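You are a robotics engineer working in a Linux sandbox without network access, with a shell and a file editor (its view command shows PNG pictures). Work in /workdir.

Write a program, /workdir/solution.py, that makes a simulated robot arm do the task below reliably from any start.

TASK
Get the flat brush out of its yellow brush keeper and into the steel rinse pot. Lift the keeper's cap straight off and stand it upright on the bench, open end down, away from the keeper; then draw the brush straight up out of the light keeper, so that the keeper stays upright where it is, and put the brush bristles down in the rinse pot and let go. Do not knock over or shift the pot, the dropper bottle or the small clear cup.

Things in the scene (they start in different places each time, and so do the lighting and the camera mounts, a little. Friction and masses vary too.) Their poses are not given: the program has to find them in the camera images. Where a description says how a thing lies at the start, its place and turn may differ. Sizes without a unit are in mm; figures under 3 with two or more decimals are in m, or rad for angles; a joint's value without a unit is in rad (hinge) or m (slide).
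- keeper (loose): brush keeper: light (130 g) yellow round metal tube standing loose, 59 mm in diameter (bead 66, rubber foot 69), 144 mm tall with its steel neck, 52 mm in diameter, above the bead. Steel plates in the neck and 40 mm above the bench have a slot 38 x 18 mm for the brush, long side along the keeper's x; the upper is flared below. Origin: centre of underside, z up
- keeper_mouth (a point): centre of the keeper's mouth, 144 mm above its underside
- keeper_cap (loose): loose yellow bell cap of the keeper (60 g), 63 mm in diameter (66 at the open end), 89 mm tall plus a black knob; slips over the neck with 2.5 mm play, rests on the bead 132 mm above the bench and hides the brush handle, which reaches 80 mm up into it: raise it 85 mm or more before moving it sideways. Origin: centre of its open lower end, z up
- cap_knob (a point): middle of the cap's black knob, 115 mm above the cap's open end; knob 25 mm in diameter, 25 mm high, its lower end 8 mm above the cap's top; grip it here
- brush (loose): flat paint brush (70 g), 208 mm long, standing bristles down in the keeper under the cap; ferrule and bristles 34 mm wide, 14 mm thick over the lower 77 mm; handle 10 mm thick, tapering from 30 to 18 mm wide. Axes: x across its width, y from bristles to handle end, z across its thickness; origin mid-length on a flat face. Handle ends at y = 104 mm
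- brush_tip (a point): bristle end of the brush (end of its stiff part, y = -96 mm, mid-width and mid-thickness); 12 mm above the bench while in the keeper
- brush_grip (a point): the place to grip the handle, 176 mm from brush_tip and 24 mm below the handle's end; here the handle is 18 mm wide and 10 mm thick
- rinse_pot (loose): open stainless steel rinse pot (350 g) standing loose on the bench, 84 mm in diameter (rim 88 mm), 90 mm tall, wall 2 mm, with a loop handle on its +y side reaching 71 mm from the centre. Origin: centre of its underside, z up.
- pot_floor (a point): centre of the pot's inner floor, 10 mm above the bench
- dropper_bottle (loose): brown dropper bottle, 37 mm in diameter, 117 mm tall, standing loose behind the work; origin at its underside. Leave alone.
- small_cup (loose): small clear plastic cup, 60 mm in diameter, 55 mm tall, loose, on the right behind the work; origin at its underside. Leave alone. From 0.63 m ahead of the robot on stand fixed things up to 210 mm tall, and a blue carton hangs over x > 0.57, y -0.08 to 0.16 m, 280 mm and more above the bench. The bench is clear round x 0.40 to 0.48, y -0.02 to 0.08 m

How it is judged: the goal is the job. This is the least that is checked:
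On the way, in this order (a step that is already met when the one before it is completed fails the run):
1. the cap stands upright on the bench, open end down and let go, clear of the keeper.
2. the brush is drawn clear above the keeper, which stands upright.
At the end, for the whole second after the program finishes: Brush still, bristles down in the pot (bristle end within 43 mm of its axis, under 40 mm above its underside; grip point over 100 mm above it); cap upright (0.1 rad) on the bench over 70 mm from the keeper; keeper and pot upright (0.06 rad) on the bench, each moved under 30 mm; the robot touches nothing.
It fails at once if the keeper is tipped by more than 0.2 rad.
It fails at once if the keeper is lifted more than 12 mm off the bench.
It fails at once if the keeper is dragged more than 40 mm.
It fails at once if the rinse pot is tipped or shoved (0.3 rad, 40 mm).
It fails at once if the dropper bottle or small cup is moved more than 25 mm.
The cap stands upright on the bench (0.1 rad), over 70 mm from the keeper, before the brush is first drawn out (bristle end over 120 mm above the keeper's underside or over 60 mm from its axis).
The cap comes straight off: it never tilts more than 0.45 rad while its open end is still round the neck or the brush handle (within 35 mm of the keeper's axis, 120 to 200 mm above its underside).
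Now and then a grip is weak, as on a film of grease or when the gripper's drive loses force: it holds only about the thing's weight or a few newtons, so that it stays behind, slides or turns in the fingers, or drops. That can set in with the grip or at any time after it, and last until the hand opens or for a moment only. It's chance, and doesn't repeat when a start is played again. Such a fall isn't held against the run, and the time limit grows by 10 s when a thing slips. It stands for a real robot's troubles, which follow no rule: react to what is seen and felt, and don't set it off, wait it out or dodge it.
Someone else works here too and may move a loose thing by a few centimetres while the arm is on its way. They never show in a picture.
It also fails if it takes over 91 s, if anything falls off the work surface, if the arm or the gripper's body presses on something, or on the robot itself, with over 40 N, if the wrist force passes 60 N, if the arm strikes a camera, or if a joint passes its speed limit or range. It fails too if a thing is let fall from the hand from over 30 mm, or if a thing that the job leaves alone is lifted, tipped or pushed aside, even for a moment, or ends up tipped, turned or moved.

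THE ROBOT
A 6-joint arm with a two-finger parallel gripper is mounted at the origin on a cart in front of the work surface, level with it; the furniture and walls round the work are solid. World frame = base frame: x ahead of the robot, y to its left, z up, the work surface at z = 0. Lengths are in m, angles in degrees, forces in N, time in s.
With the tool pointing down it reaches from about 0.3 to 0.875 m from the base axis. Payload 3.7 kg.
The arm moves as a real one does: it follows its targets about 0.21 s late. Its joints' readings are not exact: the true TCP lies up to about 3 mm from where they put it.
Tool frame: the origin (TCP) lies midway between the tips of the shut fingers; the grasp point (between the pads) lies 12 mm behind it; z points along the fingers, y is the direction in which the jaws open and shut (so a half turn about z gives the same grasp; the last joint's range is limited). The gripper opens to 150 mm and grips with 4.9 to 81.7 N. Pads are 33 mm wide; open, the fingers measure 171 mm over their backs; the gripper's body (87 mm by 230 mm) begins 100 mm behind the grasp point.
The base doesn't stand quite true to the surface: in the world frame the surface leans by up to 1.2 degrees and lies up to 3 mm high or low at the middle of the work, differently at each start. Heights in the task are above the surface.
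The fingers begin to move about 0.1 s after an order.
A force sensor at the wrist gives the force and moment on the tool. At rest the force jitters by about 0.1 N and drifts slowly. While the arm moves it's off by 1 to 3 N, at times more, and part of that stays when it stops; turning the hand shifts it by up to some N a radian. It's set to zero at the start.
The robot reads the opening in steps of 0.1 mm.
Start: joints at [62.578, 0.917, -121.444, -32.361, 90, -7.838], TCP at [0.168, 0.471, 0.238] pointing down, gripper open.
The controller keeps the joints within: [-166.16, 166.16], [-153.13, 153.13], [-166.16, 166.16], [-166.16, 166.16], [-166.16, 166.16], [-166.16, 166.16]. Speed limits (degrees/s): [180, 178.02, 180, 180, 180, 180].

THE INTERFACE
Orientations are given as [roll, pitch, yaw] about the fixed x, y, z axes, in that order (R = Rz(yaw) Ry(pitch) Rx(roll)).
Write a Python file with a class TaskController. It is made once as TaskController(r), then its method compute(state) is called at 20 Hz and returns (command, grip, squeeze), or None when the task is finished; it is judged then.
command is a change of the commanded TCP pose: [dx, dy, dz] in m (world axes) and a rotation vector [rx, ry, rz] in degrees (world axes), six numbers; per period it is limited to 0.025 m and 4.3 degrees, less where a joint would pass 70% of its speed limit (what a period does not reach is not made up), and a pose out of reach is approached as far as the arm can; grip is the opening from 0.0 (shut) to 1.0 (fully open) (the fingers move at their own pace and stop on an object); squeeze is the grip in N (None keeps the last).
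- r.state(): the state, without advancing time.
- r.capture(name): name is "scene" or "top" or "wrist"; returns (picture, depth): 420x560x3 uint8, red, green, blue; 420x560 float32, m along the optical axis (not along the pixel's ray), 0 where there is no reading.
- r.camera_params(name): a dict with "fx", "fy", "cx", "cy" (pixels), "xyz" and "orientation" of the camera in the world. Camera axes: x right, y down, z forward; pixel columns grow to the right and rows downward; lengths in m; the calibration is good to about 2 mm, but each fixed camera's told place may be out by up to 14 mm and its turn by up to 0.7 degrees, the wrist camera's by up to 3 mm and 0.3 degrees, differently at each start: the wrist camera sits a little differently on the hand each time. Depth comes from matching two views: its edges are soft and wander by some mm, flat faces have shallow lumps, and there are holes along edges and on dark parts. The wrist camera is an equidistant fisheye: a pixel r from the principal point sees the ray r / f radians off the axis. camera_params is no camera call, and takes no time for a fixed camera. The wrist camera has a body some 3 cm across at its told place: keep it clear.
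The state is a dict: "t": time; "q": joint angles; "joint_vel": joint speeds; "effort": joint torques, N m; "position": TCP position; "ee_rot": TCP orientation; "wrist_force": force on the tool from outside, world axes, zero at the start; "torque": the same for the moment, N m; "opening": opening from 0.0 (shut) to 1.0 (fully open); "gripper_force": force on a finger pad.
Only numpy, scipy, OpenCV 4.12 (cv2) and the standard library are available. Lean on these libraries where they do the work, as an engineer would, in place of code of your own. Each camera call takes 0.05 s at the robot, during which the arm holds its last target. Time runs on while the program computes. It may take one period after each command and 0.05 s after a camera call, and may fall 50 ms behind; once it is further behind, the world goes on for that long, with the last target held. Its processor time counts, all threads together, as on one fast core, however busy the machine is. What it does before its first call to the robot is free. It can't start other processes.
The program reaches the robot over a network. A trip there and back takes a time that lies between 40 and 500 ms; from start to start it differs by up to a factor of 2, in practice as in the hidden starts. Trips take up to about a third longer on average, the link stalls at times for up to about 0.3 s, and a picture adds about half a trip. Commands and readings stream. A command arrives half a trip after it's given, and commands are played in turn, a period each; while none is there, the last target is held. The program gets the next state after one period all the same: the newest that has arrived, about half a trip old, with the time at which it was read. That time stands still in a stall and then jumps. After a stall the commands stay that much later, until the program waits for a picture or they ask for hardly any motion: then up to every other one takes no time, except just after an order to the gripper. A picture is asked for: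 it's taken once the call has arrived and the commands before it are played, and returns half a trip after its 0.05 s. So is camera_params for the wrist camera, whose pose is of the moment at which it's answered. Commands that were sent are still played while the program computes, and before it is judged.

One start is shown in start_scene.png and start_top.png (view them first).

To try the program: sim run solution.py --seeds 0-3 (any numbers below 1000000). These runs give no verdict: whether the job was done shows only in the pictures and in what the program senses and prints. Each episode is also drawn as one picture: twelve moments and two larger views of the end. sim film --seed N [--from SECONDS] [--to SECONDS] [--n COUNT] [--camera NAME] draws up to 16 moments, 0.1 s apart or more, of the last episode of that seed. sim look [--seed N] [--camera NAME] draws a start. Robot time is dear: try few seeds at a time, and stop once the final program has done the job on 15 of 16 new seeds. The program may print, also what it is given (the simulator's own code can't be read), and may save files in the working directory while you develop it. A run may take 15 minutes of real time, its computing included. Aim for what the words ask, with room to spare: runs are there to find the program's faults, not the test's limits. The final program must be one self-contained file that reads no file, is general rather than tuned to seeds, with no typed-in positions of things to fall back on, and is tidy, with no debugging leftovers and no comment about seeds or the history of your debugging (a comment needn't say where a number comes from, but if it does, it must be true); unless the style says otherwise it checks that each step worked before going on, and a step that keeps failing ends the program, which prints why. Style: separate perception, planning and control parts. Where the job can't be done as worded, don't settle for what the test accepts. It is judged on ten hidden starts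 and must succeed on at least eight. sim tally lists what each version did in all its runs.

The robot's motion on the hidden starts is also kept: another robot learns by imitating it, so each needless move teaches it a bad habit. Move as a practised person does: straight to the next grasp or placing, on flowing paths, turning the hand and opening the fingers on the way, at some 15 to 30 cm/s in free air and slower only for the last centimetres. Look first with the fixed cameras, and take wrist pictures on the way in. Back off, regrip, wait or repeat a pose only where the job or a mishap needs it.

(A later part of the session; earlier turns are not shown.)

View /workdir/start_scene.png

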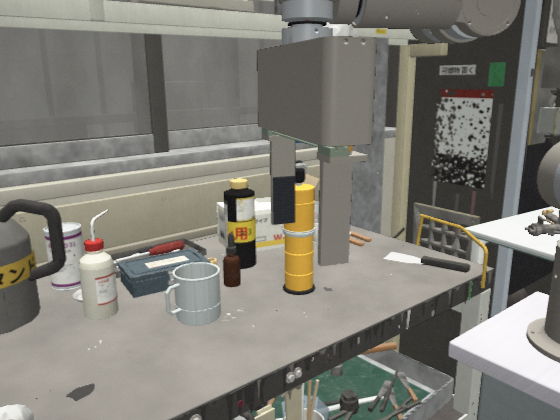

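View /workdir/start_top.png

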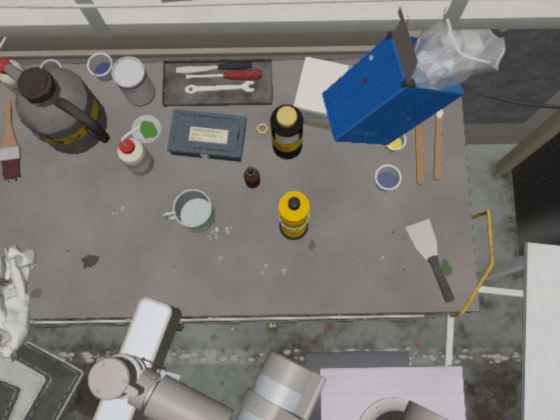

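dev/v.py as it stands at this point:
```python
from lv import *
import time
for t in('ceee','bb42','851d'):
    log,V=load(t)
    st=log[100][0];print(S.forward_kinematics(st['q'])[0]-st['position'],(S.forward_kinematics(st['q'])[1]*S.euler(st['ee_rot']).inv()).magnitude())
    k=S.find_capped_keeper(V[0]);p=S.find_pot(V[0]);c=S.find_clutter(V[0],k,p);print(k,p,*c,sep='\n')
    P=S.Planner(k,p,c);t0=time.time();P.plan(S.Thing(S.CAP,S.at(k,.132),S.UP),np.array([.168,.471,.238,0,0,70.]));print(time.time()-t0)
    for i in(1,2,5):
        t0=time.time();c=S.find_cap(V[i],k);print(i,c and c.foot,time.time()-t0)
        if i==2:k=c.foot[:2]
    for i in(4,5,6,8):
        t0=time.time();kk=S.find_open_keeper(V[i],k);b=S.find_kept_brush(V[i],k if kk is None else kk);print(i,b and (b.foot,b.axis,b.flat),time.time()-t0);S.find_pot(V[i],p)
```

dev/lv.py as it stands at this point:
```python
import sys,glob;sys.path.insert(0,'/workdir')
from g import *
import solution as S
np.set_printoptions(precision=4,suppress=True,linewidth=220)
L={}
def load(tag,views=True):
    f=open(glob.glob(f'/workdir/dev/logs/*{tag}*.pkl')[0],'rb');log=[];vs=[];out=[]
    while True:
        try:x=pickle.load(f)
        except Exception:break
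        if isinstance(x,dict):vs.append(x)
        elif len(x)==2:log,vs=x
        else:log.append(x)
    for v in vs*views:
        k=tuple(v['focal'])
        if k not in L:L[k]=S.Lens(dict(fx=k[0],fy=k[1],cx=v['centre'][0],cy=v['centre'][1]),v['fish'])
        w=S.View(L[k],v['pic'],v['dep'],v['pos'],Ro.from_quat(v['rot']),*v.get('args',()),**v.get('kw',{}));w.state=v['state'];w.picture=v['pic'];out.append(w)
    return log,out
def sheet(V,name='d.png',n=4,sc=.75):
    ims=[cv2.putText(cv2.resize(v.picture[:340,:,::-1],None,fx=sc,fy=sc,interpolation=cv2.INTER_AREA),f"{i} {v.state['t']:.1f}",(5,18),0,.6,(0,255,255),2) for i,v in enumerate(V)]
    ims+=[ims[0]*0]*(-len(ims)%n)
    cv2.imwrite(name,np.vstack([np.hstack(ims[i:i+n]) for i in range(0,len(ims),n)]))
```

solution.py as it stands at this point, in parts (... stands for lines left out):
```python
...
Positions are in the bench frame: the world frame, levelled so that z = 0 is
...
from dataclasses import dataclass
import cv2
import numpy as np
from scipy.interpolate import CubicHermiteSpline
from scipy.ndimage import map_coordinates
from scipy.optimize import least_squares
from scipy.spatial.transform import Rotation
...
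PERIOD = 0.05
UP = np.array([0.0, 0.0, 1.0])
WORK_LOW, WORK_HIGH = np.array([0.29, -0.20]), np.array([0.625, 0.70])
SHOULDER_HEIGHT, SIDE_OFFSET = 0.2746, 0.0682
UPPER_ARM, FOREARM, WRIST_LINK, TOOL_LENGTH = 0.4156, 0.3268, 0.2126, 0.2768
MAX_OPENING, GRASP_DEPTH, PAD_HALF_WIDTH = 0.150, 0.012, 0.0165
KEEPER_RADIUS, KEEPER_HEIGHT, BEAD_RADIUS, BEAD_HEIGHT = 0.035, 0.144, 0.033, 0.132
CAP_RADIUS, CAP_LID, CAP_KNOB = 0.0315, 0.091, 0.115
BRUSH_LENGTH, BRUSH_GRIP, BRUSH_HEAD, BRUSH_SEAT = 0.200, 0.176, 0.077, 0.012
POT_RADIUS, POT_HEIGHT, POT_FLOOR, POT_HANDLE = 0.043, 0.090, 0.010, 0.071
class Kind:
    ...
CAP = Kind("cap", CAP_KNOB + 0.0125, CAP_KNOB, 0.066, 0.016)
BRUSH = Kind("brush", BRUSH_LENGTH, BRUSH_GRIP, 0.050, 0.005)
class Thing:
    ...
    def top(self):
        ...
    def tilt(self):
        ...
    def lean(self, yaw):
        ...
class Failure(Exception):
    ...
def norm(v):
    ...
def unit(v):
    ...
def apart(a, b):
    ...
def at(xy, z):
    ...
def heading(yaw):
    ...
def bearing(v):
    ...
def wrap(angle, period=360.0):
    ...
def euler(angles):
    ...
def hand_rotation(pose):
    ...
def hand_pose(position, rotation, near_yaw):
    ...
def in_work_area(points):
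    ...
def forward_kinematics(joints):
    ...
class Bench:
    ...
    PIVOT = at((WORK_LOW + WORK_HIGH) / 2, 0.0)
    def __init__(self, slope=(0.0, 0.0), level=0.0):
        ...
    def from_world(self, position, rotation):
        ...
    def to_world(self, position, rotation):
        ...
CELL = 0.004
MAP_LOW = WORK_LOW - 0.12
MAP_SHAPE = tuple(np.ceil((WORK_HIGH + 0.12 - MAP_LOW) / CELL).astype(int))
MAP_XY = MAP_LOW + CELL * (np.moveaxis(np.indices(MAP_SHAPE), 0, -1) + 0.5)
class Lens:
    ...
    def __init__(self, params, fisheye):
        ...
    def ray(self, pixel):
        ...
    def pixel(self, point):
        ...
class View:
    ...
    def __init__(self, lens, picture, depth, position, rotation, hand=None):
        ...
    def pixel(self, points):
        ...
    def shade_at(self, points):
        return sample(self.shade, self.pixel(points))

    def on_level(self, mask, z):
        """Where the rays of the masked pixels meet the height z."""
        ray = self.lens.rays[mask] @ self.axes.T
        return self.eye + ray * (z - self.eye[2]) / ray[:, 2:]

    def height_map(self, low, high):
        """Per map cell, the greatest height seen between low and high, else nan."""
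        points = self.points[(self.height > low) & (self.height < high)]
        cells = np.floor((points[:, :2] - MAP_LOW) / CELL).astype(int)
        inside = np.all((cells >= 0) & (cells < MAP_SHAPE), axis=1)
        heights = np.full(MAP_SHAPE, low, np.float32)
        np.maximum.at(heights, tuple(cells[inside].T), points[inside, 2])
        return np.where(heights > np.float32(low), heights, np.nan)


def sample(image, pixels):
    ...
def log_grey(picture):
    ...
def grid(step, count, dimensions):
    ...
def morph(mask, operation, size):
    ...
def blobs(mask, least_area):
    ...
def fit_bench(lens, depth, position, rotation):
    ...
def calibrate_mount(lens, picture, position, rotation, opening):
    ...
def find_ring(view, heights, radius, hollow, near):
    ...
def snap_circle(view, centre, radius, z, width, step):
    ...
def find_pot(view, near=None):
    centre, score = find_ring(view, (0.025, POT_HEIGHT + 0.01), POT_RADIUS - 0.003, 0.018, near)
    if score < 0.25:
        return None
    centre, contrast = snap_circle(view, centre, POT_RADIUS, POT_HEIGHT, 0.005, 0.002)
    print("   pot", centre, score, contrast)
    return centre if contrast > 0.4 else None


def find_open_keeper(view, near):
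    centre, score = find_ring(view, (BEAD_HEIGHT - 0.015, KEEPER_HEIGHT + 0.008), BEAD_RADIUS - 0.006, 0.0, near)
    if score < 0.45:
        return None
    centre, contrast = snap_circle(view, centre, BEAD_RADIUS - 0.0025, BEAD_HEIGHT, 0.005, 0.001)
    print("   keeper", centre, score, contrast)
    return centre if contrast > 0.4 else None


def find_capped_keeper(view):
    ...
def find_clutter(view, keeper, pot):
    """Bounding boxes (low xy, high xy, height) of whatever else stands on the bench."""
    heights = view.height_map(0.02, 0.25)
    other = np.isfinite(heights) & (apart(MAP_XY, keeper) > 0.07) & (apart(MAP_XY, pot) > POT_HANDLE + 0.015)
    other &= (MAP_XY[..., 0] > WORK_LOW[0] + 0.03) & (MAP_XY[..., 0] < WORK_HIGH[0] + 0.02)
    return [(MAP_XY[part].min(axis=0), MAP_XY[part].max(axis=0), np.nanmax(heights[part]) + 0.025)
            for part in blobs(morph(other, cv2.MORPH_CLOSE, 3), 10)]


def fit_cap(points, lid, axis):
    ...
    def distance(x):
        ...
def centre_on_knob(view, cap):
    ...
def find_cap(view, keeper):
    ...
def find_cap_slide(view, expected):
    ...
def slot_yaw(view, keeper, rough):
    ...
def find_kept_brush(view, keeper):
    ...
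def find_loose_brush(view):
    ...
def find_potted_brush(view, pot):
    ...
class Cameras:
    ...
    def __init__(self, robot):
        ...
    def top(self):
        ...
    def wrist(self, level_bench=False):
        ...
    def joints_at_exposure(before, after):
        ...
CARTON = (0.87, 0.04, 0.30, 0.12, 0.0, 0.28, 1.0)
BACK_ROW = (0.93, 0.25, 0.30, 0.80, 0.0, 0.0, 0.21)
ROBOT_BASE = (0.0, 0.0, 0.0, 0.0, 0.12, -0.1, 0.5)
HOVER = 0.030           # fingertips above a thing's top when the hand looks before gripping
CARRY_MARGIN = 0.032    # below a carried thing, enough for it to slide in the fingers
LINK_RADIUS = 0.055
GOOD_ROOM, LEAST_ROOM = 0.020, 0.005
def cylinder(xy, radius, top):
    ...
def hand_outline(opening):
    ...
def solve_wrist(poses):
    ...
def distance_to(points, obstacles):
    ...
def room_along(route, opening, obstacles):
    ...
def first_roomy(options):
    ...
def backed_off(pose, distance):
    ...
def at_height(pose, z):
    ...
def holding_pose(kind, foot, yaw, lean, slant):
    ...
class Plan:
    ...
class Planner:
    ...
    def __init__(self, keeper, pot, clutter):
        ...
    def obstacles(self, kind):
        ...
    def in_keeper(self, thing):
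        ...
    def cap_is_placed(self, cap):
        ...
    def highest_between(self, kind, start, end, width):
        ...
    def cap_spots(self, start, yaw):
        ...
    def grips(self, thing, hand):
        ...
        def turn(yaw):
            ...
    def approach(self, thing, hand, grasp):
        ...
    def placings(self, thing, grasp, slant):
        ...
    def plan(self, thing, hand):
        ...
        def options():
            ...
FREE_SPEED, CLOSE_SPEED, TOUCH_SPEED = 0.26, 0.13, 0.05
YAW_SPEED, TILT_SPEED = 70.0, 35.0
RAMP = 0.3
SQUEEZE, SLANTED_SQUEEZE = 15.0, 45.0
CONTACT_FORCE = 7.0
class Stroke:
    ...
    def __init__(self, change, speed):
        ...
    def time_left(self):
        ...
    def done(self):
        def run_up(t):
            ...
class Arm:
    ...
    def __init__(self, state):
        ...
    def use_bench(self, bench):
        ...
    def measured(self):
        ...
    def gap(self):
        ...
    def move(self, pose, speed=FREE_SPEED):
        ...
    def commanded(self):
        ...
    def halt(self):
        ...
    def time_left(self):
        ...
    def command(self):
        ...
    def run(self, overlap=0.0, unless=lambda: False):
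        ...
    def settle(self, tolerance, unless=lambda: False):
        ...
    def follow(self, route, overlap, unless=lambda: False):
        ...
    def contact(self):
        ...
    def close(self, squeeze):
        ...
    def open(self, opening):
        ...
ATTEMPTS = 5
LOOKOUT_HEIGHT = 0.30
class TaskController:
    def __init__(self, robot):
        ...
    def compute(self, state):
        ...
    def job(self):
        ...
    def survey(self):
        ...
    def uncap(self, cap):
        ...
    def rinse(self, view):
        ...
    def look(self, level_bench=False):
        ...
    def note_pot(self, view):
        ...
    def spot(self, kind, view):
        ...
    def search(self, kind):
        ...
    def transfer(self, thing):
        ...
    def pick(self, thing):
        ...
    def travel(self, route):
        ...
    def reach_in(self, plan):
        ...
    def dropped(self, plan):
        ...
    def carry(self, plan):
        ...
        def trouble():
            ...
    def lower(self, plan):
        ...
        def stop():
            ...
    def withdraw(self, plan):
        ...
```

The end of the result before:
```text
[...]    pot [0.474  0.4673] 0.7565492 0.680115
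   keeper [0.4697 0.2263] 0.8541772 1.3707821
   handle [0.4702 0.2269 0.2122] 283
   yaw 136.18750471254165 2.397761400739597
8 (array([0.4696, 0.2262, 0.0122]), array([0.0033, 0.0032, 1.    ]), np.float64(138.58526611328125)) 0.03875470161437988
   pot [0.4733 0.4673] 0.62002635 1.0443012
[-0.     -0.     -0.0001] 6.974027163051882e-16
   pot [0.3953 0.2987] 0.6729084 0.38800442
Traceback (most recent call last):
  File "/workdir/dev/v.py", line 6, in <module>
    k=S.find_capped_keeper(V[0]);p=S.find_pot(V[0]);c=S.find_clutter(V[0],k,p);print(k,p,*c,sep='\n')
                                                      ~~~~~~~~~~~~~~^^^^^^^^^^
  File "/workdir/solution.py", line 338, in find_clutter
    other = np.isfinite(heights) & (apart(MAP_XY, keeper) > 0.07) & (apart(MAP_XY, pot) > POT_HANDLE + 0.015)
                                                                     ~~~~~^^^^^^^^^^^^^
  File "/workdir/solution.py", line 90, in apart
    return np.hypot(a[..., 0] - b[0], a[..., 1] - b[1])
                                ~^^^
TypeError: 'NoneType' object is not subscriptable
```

```bash
cd /workdir; python3 - <<'E'
s=open('solution.py').read()
s=s.replace('''    return centre if contrast > 0.4 else None


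def find_open''','''    return centre if score + contrast > 0.75 else None


def find_open''')
s=s.replace('''    def height_map(self, low, high):
        """Per map cell, the greatest height seen between low and high, else nan."""
        points = self.points[(self.height > low) & (self.height < high)]
''','''    def height_map(self, low, high, mask=True):
        """Per map cell, the greatest height seen between low and high, else nan."""
        points = self.points[mask & (self.height > low) & (self.height < high)]
''')
s=s.replace('''    heights = view.height_map(0.02, 0.25)
''','''    smeared = morph(view.yellow & (apart(view.points, keeper) < 0.06) | (view.height > 0.25), cv2.MORPH_DILATE, 15)
    heights = view.height_map(0.02, 0.25, ~smeared)
''')
open('solution.py','w').write(s)
E
cd dev; python3 v.py | cut -c1-200; cat > v2.py <<'E'
from lv import *
import cProfile,pstats
log,V=load('ceee');k=np.array([.469,.225]);v=V[2]
def f():
  for _ in range(10):
    S.View(v.lens,v.picture,np.nan_to_num(v.height),v.eye,Ro.from_matrix(v.axes));S.find_cap(v,k);S.find_pot(V[8],np.array([.48,.46]));S.find_open_keeper(V[8],k);S.find_kept_brush(V[8],k);S.fit_bench(v.lens,np.nan_to_num(v.height)*0+.4,v.eye,Ro.from_matrix(v.axes))
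cProfile.run('f()','/tmp/pr');pstats.Stats('/tmp/pr').sort_stats('cumtime').print_stats(22)
E
python3 v2.py
```

```text
[-0.     -0.     -0.0001] 7.780587260749153e-16
   pot [0.4833 0.466 ] 0.7683712 0.550848
[0.4664 0.2297]
[0.4833 0.466 ]
(array([ 0.56, -0.05]), array([0.628, 0.01 ]), np.float32(0.066530935))
(array([0.616, 0.542]), array([0.644, 0.622]), np.float32(0.18056823))
(array([0.604, 0.282]), array([0.644, 0.322]), np.float32(0.11369792))
(array([0.388, 0.802]), array([0.444, 0.818]), np.float32(0.08544001))
(array([ 0.324, -0.318]), array([ 0.4 , -0.31]), np.float32(0.07376762))
(array([0.552, 0.198]), array([0.564, 0.238]), np.float32(0.073070236))
(array([0.324, 0.802]), array([0.368, 0.818]), np.float32(0.11442374))
(array([0.64 , 0.198]), array([0.644, 0.23 ]), np.float32(0.1966483))
(array([0.324, 0.526]), array([0.332, 0.55 ]), np.float32(0.06437249))
(array([ 0.324, -0.134]), array([ 0.34 , -0.118]), np.float32(0.04892586))
   plan 0.03125386059841683 Plan(kind=Kind(name='cap', length=0.1275, grip=0.115, opening=0.066, least_gap=0.016), slant=0.0, approach=[array([ 0.168 ,  0.471 ,  0.3045,  0.    ,  0.    , 70.    ]), a
0.023180246353149414
   cap [0.4705 0.2229 0.1331] [0.0102 0.0008 0.9999] 0.9519230769230769
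1 [0.472  0.2234 0.1326] 0.036997079849243164
   cap [0.4683 0.2242 0.1329] [0.0013 0.0075 1.    ] 0.9683544303797469
2 [0.4689 0.2252 0.1325] 0.029558420181274414
   cap [0.3907 0.1115 0.0006] [-0.0007  0.0062  1.    ] 0.9657320872274143
5 [0.3911 0.1116 0.0002] 0.03166079521179199
   keeper [0.4653 0.221 ] 0.96683544 1.3547592
   handle [0.4649 0.221  0.2119] 111
   yaw -42.641537517704876 1.7870834771775321
4 (array([0.4654, 0.221 , 0.0119]), array([-0.0026,  0.0003,  1.    ]), np.float64(-40.854454040527344)) 0.024853229522705078
   pot [0.4833 0.4607] 0.26902175 0.19295126
   keeper [0.469 0.226] 0.87 1.3640475
   handle [0.4683 0.226  0.2127] 345
   yaw -38.80692371725463 -1.6116134226379515
5 (array([0.4691, 0.226 , 0.0127]), array([-0.004 ,  0.0002,  1.    ]), np.float64(-40.41853713989258)) 0.025040626525878906
   keeper [0.469 0.225] 0.9368354 1.4421169
   handle [0.4687 0.2263 0.2121] 224
   yaw -41.911485054075335 3.291318275510882
6 (array([0.469 , 0.2248, 0.0121]), array([-0.0016,  0.0075,  1.    ]), np.float64(-38.62016677856445)) 0.025069475173950195
   pot [0.474  0.4673] 0.7565492 0.680115
   keeper [0.4697 0.2263] 0.8541772 1.3707821
   handle [0.4702 0.2269 0.2122] 283
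   yaw 136.18750471254165 2.397761400739597
8 (array([0.4696, 0.2262, 0.0122]), array([0.0033, 0.0032, 1.    ]), np.float64(138.58526611328125)) 0.029058218002319336
   pot [0.4733 0.4673] 0.62002635 1.0443012
[-0.     -0.     -0.0001] 6.974027163051882e-16
   pot [0.3953 0.2987] 0.6729084 0.38800442
[0.4352 0.4764]
[0.3953 0.2987]
(array([0.592, 0.562]), array([0.644, 0.662]), np.float32(0.23698957))
(array([ 0.584, -0.026]), array([0.644, 0.034]), np.float32(0.06968366))
(array([0.624, 0.354]), array([0.644, 0.514]), np.float32(0.080706626))
(array([0.548, 0.318]), array([0.604, 0.35 ]), np.float32(0.108342975))
(array([ 0.324, -0.318]), array([ 0.392, -0.302]), np.float32(0.07244574))
(array([0.628, 0.21 ]), array([0.644, 0.278]), np.float32(0.2146683))
(array([ 0.324, -0.11 ]), array([ 0.376, -0.09 ]), np.float32(0.05283329))
   plan 0.02023706173493789 Plan(kind=Kind(name='cap', length=0.1275, grip=0.115, opening=0.066, least_gap=0.016), slant=0.0, approach=[array([ 0.168 ,  0.471 ,  0.3045,  0.    ,  0.    , 70.    ]), a
0.017488956451416016
   cap [0.4539 0.4645 0.1321] [-0.0097  0.0055  0.9999] 0.9453376205787781
1 [0.4521 0.4656 0.1317] 0.02826547622680664
   cap [0.4474 0.4644 0.1322] [ 0.0003 -0.0022  1.    ] 0.9745222929936306
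2 [0.4482 0.465  0.1318] 0.03442883491516113
   cap [0.3706 0.6147 0.0002] [0.0036 0.0032 1.    ] 0.9501557632398754
5 [ 0.3707  0.616  -0.    ] 0.03338360786437988
   keeper [0.447  0.4697] 0.45 0.6323706
   handle [0.4473 0.4711 0.2108] 108
   yaw -138.51066829750337 -6.783528785016159
4 (array([0.4469, 0.4694, 0.0108]), array([0.0018, 0.0086, 1.    ]), np.float64(-145.29419708251953)) 0.025452852249145508
5 None 0.010843276977539062
   keeper [0.4483 0.465 ] 0.9205063 1.336915
   handle [0.449  0.4657 0.2116] 193
   yaw -140.45169831172802 2.187042244833492
6 (array([0.4482, 0.4649, 0.0116]), array([0.0041, 0.004 , 1.    ]), np.float64(-138.26465606689453)) 0.024761676788330078
   pot [0.4047 0.2747] 0.36080918 0.5038214
   keeper [0.4483 0.4653] 0.9236709 1.2818872
   handle [0.4494 0.4655 0.2116] 239
   yaw -135.8176495909147 0.14715551132485416
8 (array([0.4482, 0.4653, 0.0116]), array([0.0064, 0.0007, 1.    ]), np.float64(-135.67049407958984)) 0.02624821662902832
   pot [0.4053 0.2787] 0.65848154 0.8219995
[-0.     -0.     -0.0001] 4.3741913600198585e-16
   pot [0.452  0.2407] 0.682197 0.42111158
[0.4886 0.3818]
[0.452  0.2407]
(array([ 0.556, -0.022]), array([0.624, 0.046]), np.float32(0.065669775))
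(array([0.604, 0.534]), array([0.644, 0.618]), np.float32(0.17576505))
(array([0.324, 0.79 ]), array([0.424, 0.818]), np.float32(0.11520402))
(array([0.632, 0.318]), array([0.644, 0.442]), np.float32(0.08089716))
(array([0.584, 0.25 ]), array([0.636, 0.286]), np.float32(0.1136013))
(array([ 0.348, -0.134]), array([ 0.396, -0.106]), np.float32(0.053423576))
(array([0.636, 0.194]), array([0.644, 0.242]), np.float32(0.19794483))
   plan 0.031755257063006165 Plan(kind=Kind(name='cap', length=0.1275, grip=0.115, opening=0.066, least_gap=0.016), slant=0.0, approach=[array([ 0.168 ,  0.471 ,  0.3045,  0.    ,  0.    , 70.    ]), 
0.013031959533691406
   cap [0.501  0.3931 0.1332] [-0.0006 -0.0106  0.9999] 0.9541284403669725
1 [0.5012 0.3936 0.1331] 0.03220534324645996
   cap [0.4991 0.3936 0.1333] [ 0.0075 -0.0064  1.    ] 0.9715189873417721
2 [0.5001 0.3937 0.1331] 0.031109333038330078
   cap [0.4261 0.5077 0.001 ] [-0.0085  0.0158  0.9998] 0.959375
5 [0.4265 0.5089 0.0005] 0.029550790786743164
   handle [0.4981 0.4022 0.2197] 110
   yaw 171.1008781166863 -1.041387912828867
4 (array([0.5003, 0.3927, 0.02  ]), array([-0.0108,  0.0474,  0.9988]), np.float64(170.05949020385742)) 0.018002033233642578
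   keeper [0.5033 0.3917] 0.46050632 0.62291133
5 None 0.0169374942779541
   keeper [0.5    0.3933] 0.97367084 1.6017281
   handle [0.5004 0.3944 0.2126] 218
   yaw 174.31818904996098 -0.1339010250586341
6 (array([0.4999, 0.3932, 0.0126]), array([0.0023, 0.0064, 1.    ]), np.float64(174.18428802490234)) 0.02492213249206543
   pot [0.4513 0.248 ] 0.51991105 0.71504104
   keeper [0.4997 0.3947] 0.90683544 1.5528244
   handle [0.5012 0.395  0.2128] 295
   yaw 170.57340936802376 3.3981534943724796
8 (array([0.4994, 0.3946, 0.0128]), array([0.0088, 0.002 , 1.    ]), np.float64(173.97156286239624)) 0.025177717208862305
   pot [0.4513 0.2513] 0.4388834 0.826823
   cap [0.4683 0.2242 0.1329] [0.0013 0.0075 1.    ] 0.9683544303797469
   pot [0.4733 0.4673] 0.62002635 1.0443012
   keeper [0.4697 0.2263] 0.8541772 1.3707821
   handle [0.4702 0.2269 0.2122] 283
   yaw 136.18750471254165 3.1011686883372533
   cap [0.4683 0.2242 0.1329] [0.0013 0.0075 1.    ] 0.9683544303797469
   pot [0.4733 0.4673] 0.62002635 1.0443012
   keeper [0.4697 0.2263] 0.8541772 1.3707821
   handle [0.4702 0.2269 0.2122] 283
   yaw 136.18750471254165 3.1011686883372533
   cap [0.4683 0.2242 0.1329] [0.0013 0.0075 1.    ] 0.9683544303797469
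   pot [0.4733 0.4673] 0.62002635 1.0443012
   keeper [0.4697 0.2263] 0.8541772 1.3707821
   handle [0.4702 0.2269 0.2122] 283
   yaw 136.18750471254165 3.1011686883372533
   cap [0.4683 0.2242 0.1329] [0.0013 0.0075 1.    ] 0.9683544303797469
   pot [0.4733 0.4673] 0.62002635 1.0443012
   keeper [0.4697 0.2263] 0.8541772 1.3707821
   handle [0.4702 0.2269 0.2122] 283
   yaw 136.18750471254165 3.1011686883372533
   cap [0.4683 0.2242 0.1329] [0.0013 0.0075 1.    ] 0.9683544303797469
   pot [0.4733 0.4673] 0.62002635 1.0443012
   keeper [0.4697 0.2263] 0.8541772 1.3707821
   handle [0.4702 0.2269 0.2122] 283
   yaw 136.18750471254165 3.1011686883372533
   cap [0.4683 0.2242 0.1329] [0.0013 0.0075 1.    ] 0.9683544303797469
   pot [0.4733 0.4673] 0.62002635 1.0443012
   keeper [0.4697 0.2263] 0.8541772 1.3707821
   handle [0.4702 0.2269 0.2122] 283
   yaw 136.18750471254165 3.1011686883372533
   cap [0.4683 0.2242 0.1329] [0.0013 0.0075 1.    ] 0.9683544303797469
   pot [0.4733 0.4673] 0.62002635 1.0443012
   keeper [0.4697 0.2263] 0.8541772 1.3707821
   handle [0.4702 0.2269 0.2122] 283
   yaw 136.18750471254165 3.1011686883372533
   cap [0.4683 0.2242 0.1329] [0.0013 0.0075 1.    ] 0.9683544303797469
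   pot [0.4733 0.4673] 0.62002635 1.0443012
   keeper [0.4697 0.2263] 0.8541772 1.3707821
   handle [0.4702 0.2269 0.2122] 283
   yaw 136.18750471254165 3.1011686883372533
   cap [0.4683 0.2242 0.1329] [0.0013 0.0075 1.    ] 0.9683544303797469
   pot [0.4733 0.4673] 0.62002635 1.0443012
   keeper [0.4697 0.2263] 0.8541772 1.3707821
   handle [0.4702 0.2269 0.2122] 283
   yaw 136.18750471254165 3.1011686883372533
   cap [0.4683 0.2242 0.1329] [0.0013 0.0075 1.    ] 0.9683544303797469
   pot [0.4733 0.4673] 0.62002635 1.0443012
   keeper [0.4697 0.2263] 0.8541772 1.3707821
   handle [0.4702 0.2269 0.2122] 283
   yaw 136.18750471254165 3.1011686883372533
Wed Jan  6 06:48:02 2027    /tmp/pr

         84360 function calls (84112 primitive calls) in 1.286 seconds

   Ordered by: cumulative time
   List reduced from 382 to 22 due to restriction <22>

   ncalls  tottime  percall  cumtime  percall filename:lineno(function)
        1    0.000    0.000    1.286    1.286 {built-in method builtins.exec}
        1    0.000    0.000    1.286    1.286 <string>:1(<module>)
        1    0.005    0.005    1.286    1.286 /workdir/dev/v2.py:4(f)
       10    0.021    0.002    0.498    0.050 /workdir/solution.py:377(find_cap)
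       60    0.240    0.004    0.240    0.004 /workdir/solution.py:88(apart)
       10    0.000    0.000    0.228    0.023 /workdir/solution.py:312(find_pot)
       20    0.005    0.000    0.217    0.011 /workdir/solution.py:289(find_ring)
       10    0.001    0.000    0.213    0.021 /workdir/solution.py:345(fit_cap)
       20    0.007    0.000    0.193    0.010 /workdir/solution.py:301(snap_circle)
       10    0.000    0.000    0.190    0.019 /workdir/solution.py:321(find_open_keeper)
       10    0.013    0.001    0.183    0.018 /workdir/solution.py:426(find_kept_brush)
      160    0.017    0.000    0.162    0.001 /workdir/solution.py:306(<genexpr>)
      130    0.000    0.000    0.147    0.001 /workdir/solution.py:207(shade_at)
       10    0.014    0.001    0.142    0.014 /workdir/solution.py:362(centre_on_knob)
      430    0.039    0.000    0.113    0.000 /workdir/solution.py:349(distance)
```

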